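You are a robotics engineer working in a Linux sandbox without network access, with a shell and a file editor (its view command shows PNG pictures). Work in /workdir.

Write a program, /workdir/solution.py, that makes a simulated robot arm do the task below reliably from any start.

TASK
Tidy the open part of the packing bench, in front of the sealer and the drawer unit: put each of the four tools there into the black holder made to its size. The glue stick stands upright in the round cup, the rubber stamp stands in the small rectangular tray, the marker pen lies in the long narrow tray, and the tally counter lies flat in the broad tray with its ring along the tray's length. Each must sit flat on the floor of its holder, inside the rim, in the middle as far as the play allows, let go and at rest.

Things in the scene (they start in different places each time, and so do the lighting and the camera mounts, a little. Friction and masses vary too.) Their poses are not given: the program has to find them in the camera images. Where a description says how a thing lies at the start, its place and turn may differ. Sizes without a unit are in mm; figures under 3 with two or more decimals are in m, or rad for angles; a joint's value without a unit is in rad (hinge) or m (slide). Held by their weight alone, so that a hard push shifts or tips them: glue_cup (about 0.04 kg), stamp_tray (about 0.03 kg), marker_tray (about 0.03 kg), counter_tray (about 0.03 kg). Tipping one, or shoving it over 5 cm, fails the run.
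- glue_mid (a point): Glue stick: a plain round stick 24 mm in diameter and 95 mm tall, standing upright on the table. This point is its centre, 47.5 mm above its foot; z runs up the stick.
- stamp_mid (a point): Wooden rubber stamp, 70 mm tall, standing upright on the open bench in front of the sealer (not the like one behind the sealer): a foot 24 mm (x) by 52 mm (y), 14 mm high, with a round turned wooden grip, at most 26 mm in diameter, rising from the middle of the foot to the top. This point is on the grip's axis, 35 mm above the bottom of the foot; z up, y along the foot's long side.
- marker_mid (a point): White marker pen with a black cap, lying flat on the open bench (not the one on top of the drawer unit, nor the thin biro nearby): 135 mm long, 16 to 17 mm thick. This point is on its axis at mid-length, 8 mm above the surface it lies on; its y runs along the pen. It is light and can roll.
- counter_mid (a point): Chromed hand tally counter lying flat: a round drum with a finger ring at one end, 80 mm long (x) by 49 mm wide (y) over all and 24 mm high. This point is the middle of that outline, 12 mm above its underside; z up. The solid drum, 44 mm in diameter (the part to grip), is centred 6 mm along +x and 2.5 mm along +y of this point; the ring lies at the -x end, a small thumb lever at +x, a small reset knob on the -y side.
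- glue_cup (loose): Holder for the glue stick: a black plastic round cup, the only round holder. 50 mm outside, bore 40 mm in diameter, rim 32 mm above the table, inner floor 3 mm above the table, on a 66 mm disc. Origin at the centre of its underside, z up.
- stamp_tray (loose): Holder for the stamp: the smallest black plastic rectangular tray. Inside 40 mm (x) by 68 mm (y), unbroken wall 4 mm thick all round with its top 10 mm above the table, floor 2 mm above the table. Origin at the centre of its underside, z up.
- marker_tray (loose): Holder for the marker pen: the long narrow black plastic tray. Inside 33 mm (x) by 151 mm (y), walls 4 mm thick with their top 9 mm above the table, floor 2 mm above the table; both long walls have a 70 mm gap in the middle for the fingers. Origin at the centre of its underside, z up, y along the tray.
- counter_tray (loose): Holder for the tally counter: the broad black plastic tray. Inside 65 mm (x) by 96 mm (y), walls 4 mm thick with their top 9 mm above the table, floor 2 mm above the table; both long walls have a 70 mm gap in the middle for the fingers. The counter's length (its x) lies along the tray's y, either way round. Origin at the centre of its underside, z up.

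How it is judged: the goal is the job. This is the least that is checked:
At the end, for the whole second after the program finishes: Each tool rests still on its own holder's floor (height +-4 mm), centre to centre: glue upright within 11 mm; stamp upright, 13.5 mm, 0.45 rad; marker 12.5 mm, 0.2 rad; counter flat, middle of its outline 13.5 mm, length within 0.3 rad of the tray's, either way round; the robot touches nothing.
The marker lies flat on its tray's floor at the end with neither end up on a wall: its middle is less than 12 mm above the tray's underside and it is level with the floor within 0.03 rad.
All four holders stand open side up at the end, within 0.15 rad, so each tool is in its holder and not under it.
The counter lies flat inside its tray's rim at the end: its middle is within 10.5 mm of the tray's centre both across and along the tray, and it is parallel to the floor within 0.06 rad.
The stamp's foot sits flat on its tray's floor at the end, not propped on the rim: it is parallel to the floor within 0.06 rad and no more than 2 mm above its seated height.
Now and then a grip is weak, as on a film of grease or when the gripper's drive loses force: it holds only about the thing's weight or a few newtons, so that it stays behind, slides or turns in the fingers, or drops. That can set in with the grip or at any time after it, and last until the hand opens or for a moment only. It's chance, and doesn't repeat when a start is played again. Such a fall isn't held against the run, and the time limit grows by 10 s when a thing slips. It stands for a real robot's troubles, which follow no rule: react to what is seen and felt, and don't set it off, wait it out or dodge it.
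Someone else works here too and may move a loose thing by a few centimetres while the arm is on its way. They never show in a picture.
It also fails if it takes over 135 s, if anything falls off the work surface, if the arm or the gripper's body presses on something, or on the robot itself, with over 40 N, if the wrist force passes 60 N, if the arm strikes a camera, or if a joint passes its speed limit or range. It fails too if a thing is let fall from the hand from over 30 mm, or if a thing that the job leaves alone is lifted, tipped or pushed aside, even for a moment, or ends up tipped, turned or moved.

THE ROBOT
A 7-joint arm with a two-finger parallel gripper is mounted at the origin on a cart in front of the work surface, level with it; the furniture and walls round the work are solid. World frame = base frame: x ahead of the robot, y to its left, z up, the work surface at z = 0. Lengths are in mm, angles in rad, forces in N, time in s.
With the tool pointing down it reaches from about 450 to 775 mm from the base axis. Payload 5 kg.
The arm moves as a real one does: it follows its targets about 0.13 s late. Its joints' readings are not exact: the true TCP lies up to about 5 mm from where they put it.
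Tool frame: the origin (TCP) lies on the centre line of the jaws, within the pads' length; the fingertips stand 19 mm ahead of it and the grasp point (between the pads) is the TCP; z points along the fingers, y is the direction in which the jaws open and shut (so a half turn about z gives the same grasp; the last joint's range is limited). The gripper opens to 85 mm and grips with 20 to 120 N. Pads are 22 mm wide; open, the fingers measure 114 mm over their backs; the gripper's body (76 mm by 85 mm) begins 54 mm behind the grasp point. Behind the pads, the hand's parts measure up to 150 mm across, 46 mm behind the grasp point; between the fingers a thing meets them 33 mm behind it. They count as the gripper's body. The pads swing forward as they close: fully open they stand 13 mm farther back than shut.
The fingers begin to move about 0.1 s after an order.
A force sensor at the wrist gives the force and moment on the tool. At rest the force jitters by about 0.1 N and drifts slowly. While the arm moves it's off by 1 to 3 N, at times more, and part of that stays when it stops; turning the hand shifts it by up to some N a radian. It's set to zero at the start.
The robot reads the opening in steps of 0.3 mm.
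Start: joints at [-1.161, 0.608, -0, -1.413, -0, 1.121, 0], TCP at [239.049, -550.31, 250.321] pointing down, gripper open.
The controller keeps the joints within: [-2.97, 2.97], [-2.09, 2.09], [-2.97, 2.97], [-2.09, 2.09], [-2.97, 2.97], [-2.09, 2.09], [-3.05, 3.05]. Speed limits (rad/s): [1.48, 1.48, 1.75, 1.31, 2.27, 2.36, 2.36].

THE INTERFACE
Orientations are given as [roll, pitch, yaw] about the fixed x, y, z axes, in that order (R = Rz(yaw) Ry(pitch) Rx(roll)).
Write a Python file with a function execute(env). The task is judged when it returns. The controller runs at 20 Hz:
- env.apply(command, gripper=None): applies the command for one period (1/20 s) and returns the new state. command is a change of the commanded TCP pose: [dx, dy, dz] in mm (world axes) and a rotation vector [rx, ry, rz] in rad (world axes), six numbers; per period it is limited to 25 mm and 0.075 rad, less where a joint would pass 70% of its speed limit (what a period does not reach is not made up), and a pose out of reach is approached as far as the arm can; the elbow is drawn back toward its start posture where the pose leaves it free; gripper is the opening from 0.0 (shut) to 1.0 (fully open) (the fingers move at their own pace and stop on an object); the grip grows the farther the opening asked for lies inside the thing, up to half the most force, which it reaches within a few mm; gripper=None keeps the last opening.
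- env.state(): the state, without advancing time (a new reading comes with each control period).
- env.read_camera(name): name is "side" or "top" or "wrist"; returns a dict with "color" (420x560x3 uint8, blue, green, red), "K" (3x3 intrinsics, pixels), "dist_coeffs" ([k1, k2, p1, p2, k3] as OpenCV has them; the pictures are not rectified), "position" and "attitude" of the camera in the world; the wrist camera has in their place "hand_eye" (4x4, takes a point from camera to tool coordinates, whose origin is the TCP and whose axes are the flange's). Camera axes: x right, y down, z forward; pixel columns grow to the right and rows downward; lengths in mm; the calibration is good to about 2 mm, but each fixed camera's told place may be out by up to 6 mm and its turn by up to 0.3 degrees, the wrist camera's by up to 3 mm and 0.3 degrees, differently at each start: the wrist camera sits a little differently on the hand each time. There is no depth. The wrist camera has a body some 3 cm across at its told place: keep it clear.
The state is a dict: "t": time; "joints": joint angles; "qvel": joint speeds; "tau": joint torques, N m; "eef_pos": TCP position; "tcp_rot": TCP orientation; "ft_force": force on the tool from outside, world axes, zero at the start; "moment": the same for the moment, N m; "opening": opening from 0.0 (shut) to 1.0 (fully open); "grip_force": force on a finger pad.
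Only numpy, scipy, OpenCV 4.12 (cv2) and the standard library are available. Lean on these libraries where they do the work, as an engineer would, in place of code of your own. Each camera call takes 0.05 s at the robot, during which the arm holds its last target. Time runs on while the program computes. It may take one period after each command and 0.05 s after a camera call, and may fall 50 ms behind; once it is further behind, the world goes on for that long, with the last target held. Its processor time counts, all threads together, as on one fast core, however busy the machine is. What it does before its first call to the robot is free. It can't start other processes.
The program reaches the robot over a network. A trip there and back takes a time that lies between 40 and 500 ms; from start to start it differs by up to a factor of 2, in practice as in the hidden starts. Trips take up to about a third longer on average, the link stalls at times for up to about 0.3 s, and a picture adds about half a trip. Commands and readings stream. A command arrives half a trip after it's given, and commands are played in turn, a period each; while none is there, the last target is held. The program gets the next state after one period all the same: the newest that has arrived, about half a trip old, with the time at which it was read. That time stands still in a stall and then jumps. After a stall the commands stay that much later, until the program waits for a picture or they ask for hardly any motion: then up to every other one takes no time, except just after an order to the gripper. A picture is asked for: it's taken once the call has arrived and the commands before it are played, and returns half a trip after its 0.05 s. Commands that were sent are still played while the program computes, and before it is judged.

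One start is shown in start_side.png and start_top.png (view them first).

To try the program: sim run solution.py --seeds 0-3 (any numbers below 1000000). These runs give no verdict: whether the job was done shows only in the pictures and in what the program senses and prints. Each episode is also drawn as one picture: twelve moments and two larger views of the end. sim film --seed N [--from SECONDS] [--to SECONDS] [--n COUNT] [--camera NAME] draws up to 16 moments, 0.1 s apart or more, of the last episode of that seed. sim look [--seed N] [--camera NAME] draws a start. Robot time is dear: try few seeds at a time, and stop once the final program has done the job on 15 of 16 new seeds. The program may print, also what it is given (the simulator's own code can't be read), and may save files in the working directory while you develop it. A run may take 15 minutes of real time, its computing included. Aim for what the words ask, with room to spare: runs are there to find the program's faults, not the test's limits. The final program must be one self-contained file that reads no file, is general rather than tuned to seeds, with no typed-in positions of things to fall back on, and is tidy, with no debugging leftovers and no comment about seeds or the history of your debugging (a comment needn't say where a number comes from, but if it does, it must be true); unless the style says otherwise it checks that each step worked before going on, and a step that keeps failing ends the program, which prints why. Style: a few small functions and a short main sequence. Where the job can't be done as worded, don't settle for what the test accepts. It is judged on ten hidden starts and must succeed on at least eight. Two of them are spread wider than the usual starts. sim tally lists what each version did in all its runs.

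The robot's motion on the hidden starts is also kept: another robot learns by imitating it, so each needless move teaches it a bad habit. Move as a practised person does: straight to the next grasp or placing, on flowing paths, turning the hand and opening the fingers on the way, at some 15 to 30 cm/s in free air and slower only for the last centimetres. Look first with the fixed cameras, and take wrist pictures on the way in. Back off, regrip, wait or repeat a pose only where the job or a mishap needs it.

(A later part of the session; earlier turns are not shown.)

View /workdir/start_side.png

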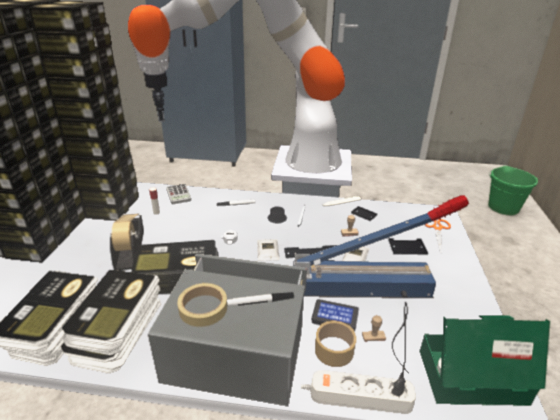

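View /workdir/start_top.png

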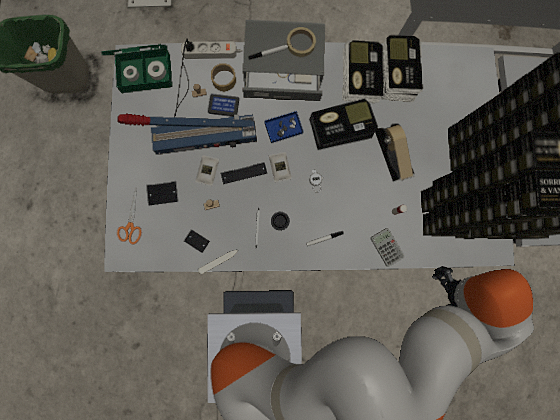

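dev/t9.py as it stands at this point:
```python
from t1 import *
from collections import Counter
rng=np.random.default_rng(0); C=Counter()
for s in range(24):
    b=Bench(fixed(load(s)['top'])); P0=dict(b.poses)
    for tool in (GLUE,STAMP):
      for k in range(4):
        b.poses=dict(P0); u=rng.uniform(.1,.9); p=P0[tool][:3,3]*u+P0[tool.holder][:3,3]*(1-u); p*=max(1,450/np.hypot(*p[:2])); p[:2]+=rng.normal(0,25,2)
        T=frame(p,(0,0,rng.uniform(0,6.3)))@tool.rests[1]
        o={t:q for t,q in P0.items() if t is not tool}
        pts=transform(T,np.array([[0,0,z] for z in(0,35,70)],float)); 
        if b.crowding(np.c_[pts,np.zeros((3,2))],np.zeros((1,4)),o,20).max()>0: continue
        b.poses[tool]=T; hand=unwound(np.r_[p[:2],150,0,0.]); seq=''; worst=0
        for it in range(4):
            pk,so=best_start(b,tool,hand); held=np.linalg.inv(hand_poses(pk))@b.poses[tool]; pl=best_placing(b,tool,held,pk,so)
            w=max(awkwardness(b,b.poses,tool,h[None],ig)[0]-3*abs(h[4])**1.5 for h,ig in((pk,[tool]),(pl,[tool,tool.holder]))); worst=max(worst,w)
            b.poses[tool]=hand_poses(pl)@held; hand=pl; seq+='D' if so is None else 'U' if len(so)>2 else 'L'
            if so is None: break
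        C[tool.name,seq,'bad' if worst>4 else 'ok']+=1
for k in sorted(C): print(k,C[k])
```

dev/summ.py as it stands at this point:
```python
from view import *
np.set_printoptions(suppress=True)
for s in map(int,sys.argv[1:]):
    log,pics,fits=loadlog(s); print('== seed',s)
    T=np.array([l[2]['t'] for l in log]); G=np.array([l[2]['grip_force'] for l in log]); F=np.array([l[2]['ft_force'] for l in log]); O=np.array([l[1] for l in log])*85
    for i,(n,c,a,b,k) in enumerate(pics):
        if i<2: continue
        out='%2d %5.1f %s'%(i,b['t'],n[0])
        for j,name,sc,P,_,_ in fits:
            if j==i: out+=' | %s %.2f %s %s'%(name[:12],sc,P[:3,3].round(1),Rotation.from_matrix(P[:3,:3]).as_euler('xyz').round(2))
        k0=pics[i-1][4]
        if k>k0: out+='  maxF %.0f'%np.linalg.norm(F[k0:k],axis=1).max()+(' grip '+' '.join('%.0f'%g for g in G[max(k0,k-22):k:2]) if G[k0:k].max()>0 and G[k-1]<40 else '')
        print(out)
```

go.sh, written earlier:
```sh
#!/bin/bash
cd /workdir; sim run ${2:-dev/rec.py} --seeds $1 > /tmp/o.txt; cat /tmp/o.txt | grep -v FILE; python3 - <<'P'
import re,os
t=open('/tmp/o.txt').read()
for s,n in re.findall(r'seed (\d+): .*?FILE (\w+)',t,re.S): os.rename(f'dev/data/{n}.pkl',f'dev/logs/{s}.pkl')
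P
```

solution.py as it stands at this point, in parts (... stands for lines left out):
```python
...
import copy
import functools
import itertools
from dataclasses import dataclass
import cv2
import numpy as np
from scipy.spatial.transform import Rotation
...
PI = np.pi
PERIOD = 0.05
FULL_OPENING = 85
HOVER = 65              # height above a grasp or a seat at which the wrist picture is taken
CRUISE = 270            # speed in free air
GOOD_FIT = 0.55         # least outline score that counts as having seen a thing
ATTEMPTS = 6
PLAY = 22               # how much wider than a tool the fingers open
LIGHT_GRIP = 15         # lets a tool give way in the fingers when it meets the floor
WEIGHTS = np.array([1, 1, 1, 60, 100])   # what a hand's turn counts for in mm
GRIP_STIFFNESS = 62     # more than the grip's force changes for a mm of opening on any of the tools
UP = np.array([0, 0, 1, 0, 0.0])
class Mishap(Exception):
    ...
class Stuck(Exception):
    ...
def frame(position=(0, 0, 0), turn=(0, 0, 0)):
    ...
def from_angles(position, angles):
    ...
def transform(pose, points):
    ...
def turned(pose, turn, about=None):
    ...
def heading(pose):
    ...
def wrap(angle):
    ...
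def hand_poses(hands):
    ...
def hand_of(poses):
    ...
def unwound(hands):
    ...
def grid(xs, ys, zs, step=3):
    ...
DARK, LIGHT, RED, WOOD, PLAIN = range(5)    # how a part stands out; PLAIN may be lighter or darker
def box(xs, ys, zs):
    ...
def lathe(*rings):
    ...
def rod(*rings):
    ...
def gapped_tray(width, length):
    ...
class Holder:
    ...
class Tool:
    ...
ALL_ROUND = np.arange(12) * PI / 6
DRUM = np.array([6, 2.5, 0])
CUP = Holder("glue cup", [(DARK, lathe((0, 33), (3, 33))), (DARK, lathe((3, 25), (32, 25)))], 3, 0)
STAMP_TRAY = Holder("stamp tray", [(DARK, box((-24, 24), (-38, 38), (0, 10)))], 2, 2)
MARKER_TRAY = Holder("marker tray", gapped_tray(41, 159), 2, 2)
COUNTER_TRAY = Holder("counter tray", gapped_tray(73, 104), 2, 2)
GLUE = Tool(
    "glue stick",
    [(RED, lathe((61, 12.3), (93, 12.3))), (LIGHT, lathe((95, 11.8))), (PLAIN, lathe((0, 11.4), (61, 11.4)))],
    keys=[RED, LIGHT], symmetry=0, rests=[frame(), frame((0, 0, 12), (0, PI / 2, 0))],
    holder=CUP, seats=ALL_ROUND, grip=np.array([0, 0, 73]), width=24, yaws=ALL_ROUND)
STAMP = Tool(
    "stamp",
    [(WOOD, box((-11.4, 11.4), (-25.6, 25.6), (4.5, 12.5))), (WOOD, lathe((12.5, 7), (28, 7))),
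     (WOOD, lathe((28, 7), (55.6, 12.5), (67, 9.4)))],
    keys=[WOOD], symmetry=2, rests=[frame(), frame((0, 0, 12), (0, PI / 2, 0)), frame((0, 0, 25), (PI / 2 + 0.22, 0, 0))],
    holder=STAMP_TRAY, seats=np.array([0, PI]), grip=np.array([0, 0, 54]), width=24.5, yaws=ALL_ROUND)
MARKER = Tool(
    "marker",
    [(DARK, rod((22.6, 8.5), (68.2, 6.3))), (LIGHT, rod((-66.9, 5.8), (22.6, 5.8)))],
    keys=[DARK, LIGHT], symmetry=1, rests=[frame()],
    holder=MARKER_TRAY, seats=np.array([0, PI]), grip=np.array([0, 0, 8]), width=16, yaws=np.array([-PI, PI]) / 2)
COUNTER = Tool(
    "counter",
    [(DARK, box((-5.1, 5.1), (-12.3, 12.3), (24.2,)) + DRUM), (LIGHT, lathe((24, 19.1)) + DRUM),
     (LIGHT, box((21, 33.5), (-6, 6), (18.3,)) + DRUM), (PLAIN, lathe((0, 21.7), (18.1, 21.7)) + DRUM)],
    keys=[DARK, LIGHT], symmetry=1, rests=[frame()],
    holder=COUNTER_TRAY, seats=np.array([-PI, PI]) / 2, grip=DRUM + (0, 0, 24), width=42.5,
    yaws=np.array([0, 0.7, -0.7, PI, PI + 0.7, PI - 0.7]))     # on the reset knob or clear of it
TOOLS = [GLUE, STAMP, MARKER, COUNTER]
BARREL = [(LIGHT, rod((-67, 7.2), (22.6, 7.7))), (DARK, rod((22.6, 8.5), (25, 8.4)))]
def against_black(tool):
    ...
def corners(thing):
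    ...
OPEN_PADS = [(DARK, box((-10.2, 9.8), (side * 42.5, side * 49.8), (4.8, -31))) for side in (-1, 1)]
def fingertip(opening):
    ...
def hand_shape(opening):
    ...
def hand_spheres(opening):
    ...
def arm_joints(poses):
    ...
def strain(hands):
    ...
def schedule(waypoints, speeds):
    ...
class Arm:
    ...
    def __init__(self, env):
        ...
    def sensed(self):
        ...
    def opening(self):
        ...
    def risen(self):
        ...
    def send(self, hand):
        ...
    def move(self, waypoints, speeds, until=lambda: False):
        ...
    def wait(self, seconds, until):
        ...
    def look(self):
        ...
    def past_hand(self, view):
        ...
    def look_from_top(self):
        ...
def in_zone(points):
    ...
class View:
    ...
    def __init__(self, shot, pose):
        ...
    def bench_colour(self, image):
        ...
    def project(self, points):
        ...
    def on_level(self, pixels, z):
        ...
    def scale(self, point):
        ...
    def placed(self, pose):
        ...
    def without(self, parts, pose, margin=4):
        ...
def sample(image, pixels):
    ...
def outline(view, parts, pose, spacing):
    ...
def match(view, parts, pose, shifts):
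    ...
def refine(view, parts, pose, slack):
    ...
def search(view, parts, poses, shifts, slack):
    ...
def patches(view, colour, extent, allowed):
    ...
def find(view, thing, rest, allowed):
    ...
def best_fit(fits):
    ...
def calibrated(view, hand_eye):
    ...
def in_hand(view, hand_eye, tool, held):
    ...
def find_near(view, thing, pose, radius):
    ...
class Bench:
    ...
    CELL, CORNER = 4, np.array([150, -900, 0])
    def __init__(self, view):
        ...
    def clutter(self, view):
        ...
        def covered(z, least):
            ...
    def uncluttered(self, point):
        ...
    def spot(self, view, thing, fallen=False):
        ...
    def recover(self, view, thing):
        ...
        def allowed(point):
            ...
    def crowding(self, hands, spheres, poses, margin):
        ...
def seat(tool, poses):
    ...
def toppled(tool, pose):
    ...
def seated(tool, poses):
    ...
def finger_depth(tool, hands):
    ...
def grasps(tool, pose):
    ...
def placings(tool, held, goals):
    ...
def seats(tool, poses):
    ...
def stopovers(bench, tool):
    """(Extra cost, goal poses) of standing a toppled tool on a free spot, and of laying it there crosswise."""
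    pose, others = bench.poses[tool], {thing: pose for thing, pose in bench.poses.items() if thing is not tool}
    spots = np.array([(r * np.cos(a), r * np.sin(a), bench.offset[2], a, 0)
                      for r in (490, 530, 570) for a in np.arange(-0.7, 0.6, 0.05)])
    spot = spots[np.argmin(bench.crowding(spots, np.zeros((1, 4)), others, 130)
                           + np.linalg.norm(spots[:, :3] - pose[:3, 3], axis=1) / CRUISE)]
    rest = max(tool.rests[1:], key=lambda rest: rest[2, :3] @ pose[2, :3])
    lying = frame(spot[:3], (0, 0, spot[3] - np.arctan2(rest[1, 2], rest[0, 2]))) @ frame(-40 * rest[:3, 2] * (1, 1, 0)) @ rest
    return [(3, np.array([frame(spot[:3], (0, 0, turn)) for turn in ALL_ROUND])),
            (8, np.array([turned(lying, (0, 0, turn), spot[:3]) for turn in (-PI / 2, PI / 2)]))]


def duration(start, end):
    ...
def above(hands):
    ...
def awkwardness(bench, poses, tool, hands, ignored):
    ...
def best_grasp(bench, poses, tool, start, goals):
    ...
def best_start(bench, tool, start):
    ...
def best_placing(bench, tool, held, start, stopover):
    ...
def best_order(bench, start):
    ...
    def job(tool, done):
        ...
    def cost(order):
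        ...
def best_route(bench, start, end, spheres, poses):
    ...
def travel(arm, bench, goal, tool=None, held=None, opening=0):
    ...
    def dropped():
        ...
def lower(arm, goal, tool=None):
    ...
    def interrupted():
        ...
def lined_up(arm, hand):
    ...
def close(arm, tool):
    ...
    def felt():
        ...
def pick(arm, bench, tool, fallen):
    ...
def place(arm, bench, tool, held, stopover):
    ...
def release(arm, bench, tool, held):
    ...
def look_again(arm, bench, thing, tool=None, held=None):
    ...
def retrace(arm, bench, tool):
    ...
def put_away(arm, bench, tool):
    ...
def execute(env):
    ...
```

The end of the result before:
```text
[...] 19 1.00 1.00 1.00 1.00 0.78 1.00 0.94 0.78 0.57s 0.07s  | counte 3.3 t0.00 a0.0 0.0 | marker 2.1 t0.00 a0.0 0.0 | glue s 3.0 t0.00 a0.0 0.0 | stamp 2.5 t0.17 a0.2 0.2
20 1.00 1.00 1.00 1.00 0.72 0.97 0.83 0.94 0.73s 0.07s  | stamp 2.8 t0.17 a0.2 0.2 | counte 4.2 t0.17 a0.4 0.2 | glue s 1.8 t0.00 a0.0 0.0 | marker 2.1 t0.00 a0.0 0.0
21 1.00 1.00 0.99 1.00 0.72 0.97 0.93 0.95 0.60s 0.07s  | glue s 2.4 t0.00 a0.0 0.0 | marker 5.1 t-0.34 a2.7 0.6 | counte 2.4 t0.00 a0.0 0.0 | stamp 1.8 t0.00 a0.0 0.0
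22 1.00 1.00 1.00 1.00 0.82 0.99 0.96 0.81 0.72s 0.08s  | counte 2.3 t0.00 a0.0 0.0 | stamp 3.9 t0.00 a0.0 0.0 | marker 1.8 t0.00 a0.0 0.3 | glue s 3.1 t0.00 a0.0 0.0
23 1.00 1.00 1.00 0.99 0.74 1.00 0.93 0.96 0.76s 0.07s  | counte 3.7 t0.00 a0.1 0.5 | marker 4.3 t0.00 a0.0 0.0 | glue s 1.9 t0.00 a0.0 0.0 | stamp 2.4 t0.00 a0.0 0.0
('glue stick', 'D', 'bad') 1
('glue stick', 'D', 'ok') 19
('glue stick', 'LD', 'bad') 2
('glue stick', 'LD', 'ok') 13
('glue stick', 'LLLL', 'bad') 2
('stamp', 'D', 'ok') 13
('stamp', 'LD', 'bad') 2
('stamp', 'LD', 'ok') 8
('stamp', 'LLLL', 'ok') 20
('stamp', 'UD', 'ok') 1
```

```bash
cd /workdir; sed -i 's/            (8, np.array(\[turned(lying/            (12, np.array([turned(lying/; s/return \[(3, np.array(\[frame(spot/return [(2.5, np.array([frame(spot/' solution.py; cd dev; python3 t9.py; cd ..;  dev/go.sh 7-8 dev/drop.py; cd dev; python3 summ.py 7 8 | cut -c1-400
```

```text
('glue stick', 'D', 'bad') 7
('glue stick', 'D', 'ok') 22
('glue stick', 'LD', 'bad') 1
('glue stick', 'LD', 'ok') 7
('stamp', 'D', 'bad') 1
('stamp', 'D', 'ok') 15
('stamp', 'LD', 'bad') 1
('stamp', 'LD', 'ok') 6
('stamp', 'LUD', 'ok') 6
('stamp', 'UD', 'ok') 15
seed 7: ran (77.25 s, 3.23 s of it while the program computed)
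  peaks (forces smoothed over 0.04 s; joint_speed as a share of its limit): {'wrist_N': 8.88, 'joint_speed': 0.67}
  printed:
    carry glue stick stopover None [ 437.72 -349.56   74.07   -1.11    0.  ]
    Mishap: the glue stick slipped from the fingers
    carry glue stick stopover (2, array([ 427., -244.,   13.])) [ 7.0650e+02 -3.0872e+02  2.6650e+01 -2.7100e+00 -3.0000e-01]
    carry glue stick stopover None [ 419.77 -252.02   27.01   -2.18    0.6 ]
    carry marker stopover None [ 534.77 -139.69   24.94   -1.03    0.  ]
    carry stamp stopover None [616.35  39.07  55.91  -1.19   0.  ]
    Mishap: the stamp slipped from the fingers
    Mishap: no firm grip on the stamp
    carry stamp stopover (12, array([ 468., -145.,    2.])) [539.32 208.26  35.71   0.98  -0.6 ]
    carry stamp stopover None [ 469.14 -148.09   55.79    1.54    0.  ]
    carry counter stopover None [458.22 320.44  25.78   2.54   0.  ]
seed 8: ran (52.32 s, 2.19 s of it while the program computed)
  peaks (forces smoothed over 0.04 s; joint_speed as a share of its limit): {'wrist_N': 28.63, 'joint_speed': 0.7}; upsets: ['glue was moved 16 mm at 28.5 s']
  printed:
    carry stamp stopover None [ 4.8173e+02 -1.6473e+02  5.4920e+01 -6.0000e-01 -1.7000e-01]
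    Mishap: the stamp slipped from the fingers
    carry stamp stopover None [627.24  26.89  26.18  -1.39   0.75]
    carry counter stopover None [471.26  77.8   25.83  -0.88   0.  ]
    carry glue stick stopover None [393.4  291.67  74.94  -1.69   0.  ]
    Mishap: the glue stick slipped from the fingers
    carry glue stick stopover None [ 5.7768e+02 -8.6050e+01  2.8060e+01 -8.4000e-01 -4.5000e-01]
    carry marker stopover None [ 362.91 -246.39   25.21   -1.79    0.  ]
seed 7 drawn, picture: /workdir/pics/film_44_7.png
seed 8 drawn, picture: /workdir/pics/film_44_8.png
2 run
== seed 7
 2   3.2 w | glue stick 0.81 [ 437.7 -349.5    1.1] [ 0.   -0.   -0.06]  maxF 4
 3   7.8 w | glue stick 0.29 [ 464.6 -370.3    1.1] [ 0.   -0.   -0.08] | glue stick 0.42 [ 697.9 -305.7    1.1] [ 0.   -0.    0.06] | glue stick 0.99 [ 635.5 -340.8   13.1] [-3.11  1.57 -2.67] | glue stick 0.98 [ 636.4 -340.5   13.1] [-3.12  1.57 -2.69]  maxF 5 grip 0 0 0 0 0 0 0 0 0 0 0
 4  10.2 w | glue stick 0.78 [ 640.3 -339.4   13.1] [-3.07  1.57 -2.63] | glue stick 0.26 [ 666.  -326.9    1.1] [-0.   -0.   -0.08] | glue stick 0.82 [ 637.8 -340.6   13.1] [-2.84  1.57 -2.41] | glue stick 0.78 [ 640.  -339.8    9.7] [-2.87  1.57 -2.44]  maxF 2
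 5  14.6 w | glue stick 0.75 [75.4 -0.  -8.6] [ 0.   -1.27  0.01] | glue stick 0.74 [70.9  0.  -7.8] [ 0.   -1.22  0.02]  maxF 3
 6  16.3 w | glue stick 0.67 [ 380.6 -311.3   13.5] [1.9  1.57 2.88]  maxF 2 grip 34 32 31 22 20 19 17 16 15 13 0
 7  18.4 w | glue stick 0.88 [ 377.9 -311.8   13.1] [1.93 1.57 2.89] | glue stick 0.36 [ 424.  -246.6    1.1] [0.   0.   0.01] | glue stick 0.83 [ 376.2 -313.5   13.1] [ 2.99  1.57 -2.34] | glue stick 0.86 [ 376.4 -314.3    8.9] [ 2.98  1.57 -2.34]  maxF 3
 8  22.9 w | glue stick 0.80 [50.9 -0.  52.7] [-3.14 -0.97  3.14] | glue stick 0.84 [50.  -0.  54.3] [-3.14 -0.97 -3.14] | glue cup 1.00 [ 671.7 -182.2    1.5] [-0.   -0.    0.01]  maxF 5
 9  24.6 w | glue stick 0.75 [ 672.1 -182.8    5.1] [0.   0.   1.06]  maxF 4 grip 36 35 34 25 23 22 21 19 16 16 0
10  26.9 w | marker 0.97 [ 534.8 -139.7    1.6] [ 0.   0.  -2.6]  maxF 3
11  31.3 w | barrel 0.59 [-0.3  0.  23.3] [-3.14 -0.    1.57] | marker tray 0.90 [564.8 298.4   2.1] [ 0.  -0.  -2.8]  maxF 4
12  33.1 w | barrel 0.80 [564.9 298.1   4.6] [ 0.    0.   -2.81]  maxF 2 grip 39 37 36 33 26 25 24 22 19 18 0
13  35.2 w | stamp 1.00 [616.3  39.1   1.9] [-0.   -0.    1.95]  maxF 3
14  38.4 w | stamp -0.04 [-3. -0. 54.] [ 3.14  0.   -3.14] | stamp 0.07 [29.4 -0.  17. ] [-3.14 -1.24  3.1 ] | stamp tray 0.77 [487.  137.5   1.7] [-0.   -0.    2.76]  maxF 6 grip 22 59 59 59 59 59 59 59 0 0 0
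15  39.6 w | stamp 0.03 [616.3  35.1   1.9] [-0.   -0.    2.11] | stamp 0.51 [513.2 177.4   1.8] [ 0.   -0.    1.09] | stamp 0.82 [512.7 170.3  13.8] [ 3.14  1.57 -2.06] | stamp 0.71 [513.1 166.   26.8] [1.79 0.   2.67] | stamp 0.81 [510.1 170.3  13.8] [ 3.1   1.57 -2.18] | stamp 0.67 [512.5 167.5  24.3] [1.79 0.   2.66]  maxF 1
16  41.8 w | stamp 0.61 [502.9 155.7  14.6] [ 3.1   1.57 -2.17] | stamp 0.15 [669.8 -75.9   1.8] [-0.   -0.    2.64] | stamp 0.67 [505.6 149.9  13.8] [ 2.02  1.57 -3.11] | stamp 0.75 [531.7 203.3  26.8] [ 1.79 -0.   -0.85] | stamp 0.66 [507.  153.2  17. ] [-2.4   1.57 -1.26] | stamp 0.74 [531.9 203.1  26.8] [ 1.79 -0.   -0.85]  maxF 2
17  43.6 w | stamp 0.59 [545.2 219.9  29.5] [ 1.79 -0.   -0.65] | stamp 0.52 [529.5 202.4   1.8] [0.   0.   2.44] | stamp 0.88 [508.8 159.2  13.8] [-2.87  1.57 -1.79] | stamp 0.80 [512.4 164.1  26.8] [ 1.79 -0.    2.66] | stamp 0.88 [508.3 159.5  13.8] [-2.93  1.57 -1.85] | stamp 0.80 [512.5 164.6  28.4] [ 1.79 -0.    2.66]  maxF 2
18  45.4 w | stamp 0.62 [498.7 149.9  13.8] [-2.89  1.57 -1.91] | stamp 0.26 [644.3 177.5   1.8] [-0.    0.    1.33] | stamp 0.63 [505.2 146.8  13.8] [-2.89  1.57 -1.71] | stamp 0.17 [682.6 -99.   26.8] [1.79 0.   0.01] | stamp 0.61 [506.4 149.6  16.1] [-2.34  1.57 -1.17]  maxF 2
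19  49.3 w | stamp 0.72 [505.5 156.5  14.3] [-2.85  1.57 -1.84] | stamp 0.36 [669.4 -84.3   1.8] [-0.   -0.    1.79] | stamp 0.67 [505.1 154.4  13.8] [0.43 1.57 1.52] | stamp 0.59 [537.2 209.5  26.8] [ 1.79  0.   -0.81] | stamp 0.81 [504.5 154.6  13.8] [1.02 1.57 2.07]  maxF 2 grip 0 0 0 0 0 0 0 0 0 0 0
20  50.3 w | stamp 0.86 [509.  163.6  21.9] [1.94 1.57 2.92] | stamp 0.07 [667.8 -64.1   1.8] [ 0.   -0.    2.35] | stamp 0.57 [503.5 147.3  13.8] [-1.94  1.57 -0.81] | stamp 0.16 [684.4 -97.2  26.8] [ 1.79  0.   -0.02]  maxF 3
21  56.1 w | stamp 0.31 [-32.6  -0.   41.9] [-3.14 -0.97  0.  ] | stamp 0.42 [-26.4   0.   95.8] [-3.14 -0.61 -0.08]  maxF 7
22  58.5 w | stamp 0.98 [ 468.4 -147.2    2.3] [-0.   -0.    1.53]  maxF 9 grip 35 30 30 29 28 25 24 24 23 22 0
23  60.4 w | stamp 1.00 [ 469.1 -148.1    1.8] [-0.    0.    1.54] | stamp 1.00 [ 469.3 -148.1    1.8] [-0.    0.    1.54] | stamp 0.47 [ 470.1 -133.4   13.8] [ 1.61  1.57 -0.  ] | stamp 0.38 [ 506.1 -130.3   26.8] [ 1.79  0.   -0.84] | stamp 1.00 [ 469.2 -148.4    1. ] [-0.    0.    1.54]  maxF 3
24  64.4 w | stamp 0.77 [-0.4  0.  54. ] [ 3.14 -0.    0.01] | stamp 0.78 [-0.1  0.  51.8] [-3.14 -0.05  0.01] | stamp tray 0.95 [486.7 136.5   1.7] [ 0.   -0.    2.77]  maxF 5
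25  66.1 w | stamp 0.93 [486.4 136.    4.2] [-0.    0.    2.77]  maxF 2 grip 38 37 36 26 25 24 22 21 18 17 0
26  68.0 w | counter 0.90 [451.9 321.8   1.8] [ 0.   -0.   -0.61]  maxF 3
27  73.3 w | counter 0.81 [ 6.2 -2.5 24. ] [-3.14  0.   -3.14] | counter 0.81 [ 6.3 -2.5 23.5] [-3.14  0.02 -3.14] | counter tray 0.96 [ 520.9 -355.3    2. ] [0.   0.   2.83]  maxF 10
28  75.1 w | counter 0.74 [ 520.8 -355.4    4.5] [ 0.   -0.   -1.87]  maxF 2 grip 38 36 34 23 21 19 18 16 15 2 0
== seed 8
 2   3.7 w | stamp 0.94 [ 481.7 -164.7    0.9] [ 0.   -0.    2.54]  maxF 4
 3   8.2 w | stamp 0.00 [ 529.7 -108.7    0.9] [ 0.  -0.   2.3] | stamp 0.28 [612.3 -11.5   0.9] [-0.    0.    1.69] | stamp 0.96 [636.5 -23.1  12.9] [-3.05  1.57 -1.32] | stamp 0.62 [629.2 -22.6  25.9] [ 1.79 -0.   -3.11] | stamp 0.96 [636.6 -23.2  12.9] [-3.13  1.57 -1.4 ] | stamp 0.65 [633.5 -22.   24.9] [ 1.79 -0.   -3.03]  maxF 4 grip 0 0 0 0 0 0 0 0 0 0 0
 4  10.1 w | stamp 0.86 [636.1 -23.7  17.1] [-2.97  1.57 -1.22] | stamp 0.61 [626.7  14.4   0.9] [ 0.   -0.    0.01] | stamp 0.85 [634.  -25.2  12.9] [-1.33  1.57  0.37] | stamp 0.66 [624.8  36.7  25.9] [1.79 0.   0.46] | stamp 0.60 [626.8  15.4   1.3] [ 0.   -0.    0.02] | stamp 0.86 [636.8 -26.2  12.9] [-1.99  1.57 -0.24] | stamp 0.66 [624.3  37.2  25.7] [1.79 0.   0.48]  maxF 3
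 5  15.7 w | stamp 0.69 [26.3  0.  46.5] [ 3.14 -0.82 -3.12] | stamp 0.87 [28.8  0.  43. ] [ 3.14 -0.61  3.14] | stamp tray 1.00 [696.7  34.7   1.8] [-0.   -0.   -2.68]  maxF 3
 6  17.2 w | stamp 0.93 [28.5  0.  43. ] [ 3.14 -0.61  3.14] | stamp 0.87 [29.2  0.  41.2] [ 3.14 -0.58  3.14] | stamp tray 1.00 [695.7  35.5   1.6] [-0.   -0.   -2.68]  maxF 3
 7  19.0 w | stamp 0.80 [696.7  36.    4.1] [-0.   -0.    0.46]  maxF 32 grip 41 36 36 30 29 28 27 24 16 13 0
 8  21.8 w | counter 0.92 [465.5  80.8   1.8] [ 0.    0.   -0.88]  maxF 3
 9  25.4 w | counter 0.86 [-5.7  2.5 24. ] [ 3.14 -0.   -0.  ] | counter 0.93 [-5.   2.5 22. ] [ 3.14 -0.04  0.01] | counter tray 0.94 [604.5 308.6   2.3] [-0.  -0.   2.8]  maxF 8
10  27.4 w | counter 0.87 [604.8 308.6   4.8] [-0.    0.   -1.92]  maxF 2 grip 35 34 34 21 20 19 17 16 14 13 0
11  29.4 w | glue stick 0.85 [393.4 291.7   1.9] [ 0.    0.   -0.12]  maxF 2
12  34.2 w | glue stick 0.00 [333.4 231.7   1.9] [ 0.    0.   -0.12] | glue stick 0.31 [571.9 -92.6   2. ] [0.   0.   0.01] | glue stick 0.91 [529.1 -30.3  14. ] [-3.    1.57  2.45] | glue stick 0.95 [530.8 -31.8  14. ] [-3.01  1.57  2.43]  maxF 4 grip 0 0 0 0 0 0 0 0 0 0 0
13  35.9 w | glue stick 0.84 [528.8 -31.8  14. ] [-2.71  1.57  2.73] | glue stick 0.42 [ 601.1 -111.4    2. ] [-0.   -0.   -0.19] | glue stick 0.72 [526.9 -30.2  14. ] [2.85 1.57 2.01] | glue stick 0.81 [525.8 -28.   10.7] [ 0.03  1.57 -0.8 ]  maxF 2
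14  40.4 w | glue stick 0.77 [-59.9  -0.   44.4] [ 3.14 -1.12 -0.  ] | glue stick 0.75 [-58.   -0.   42.7] [-3.14 -1.1   0.01] | glue cup 0.59 [ 581.6 -239.9    2. ] [0.   0.   0.03] | glue cup 0.19 [ 536.2 -395.9    2. ] [ 0.    0.   -0.03]  maxF 3
15  42.6 w | glue stick 0.77 [ 582.3 -234.7    5.5] [-0.   0.  -1.6]  maxF 3 grip 19 17 16 15 14 12 12 12 12 12 0
16  44.9 w | marker 0.97 [ 362.9 -246.4    1.9] [-0.   -0.    2.92]  maxF 3
17  48.5 w | barrel 0.50 [ 0.2  0.  23.3] [-3.14 -0.    1.57] | marker tray 0.93 [ 529.6 -409.     2.1] [ 0.   -0.    3.01]  maxF 4
18  50.2 w | barrel 0.80 [ 529.7 -408.7    4.6] [0.   0.   3.01]  maxF 15 grip 47 42 41 30 29 27 22 21 19 19 0
```

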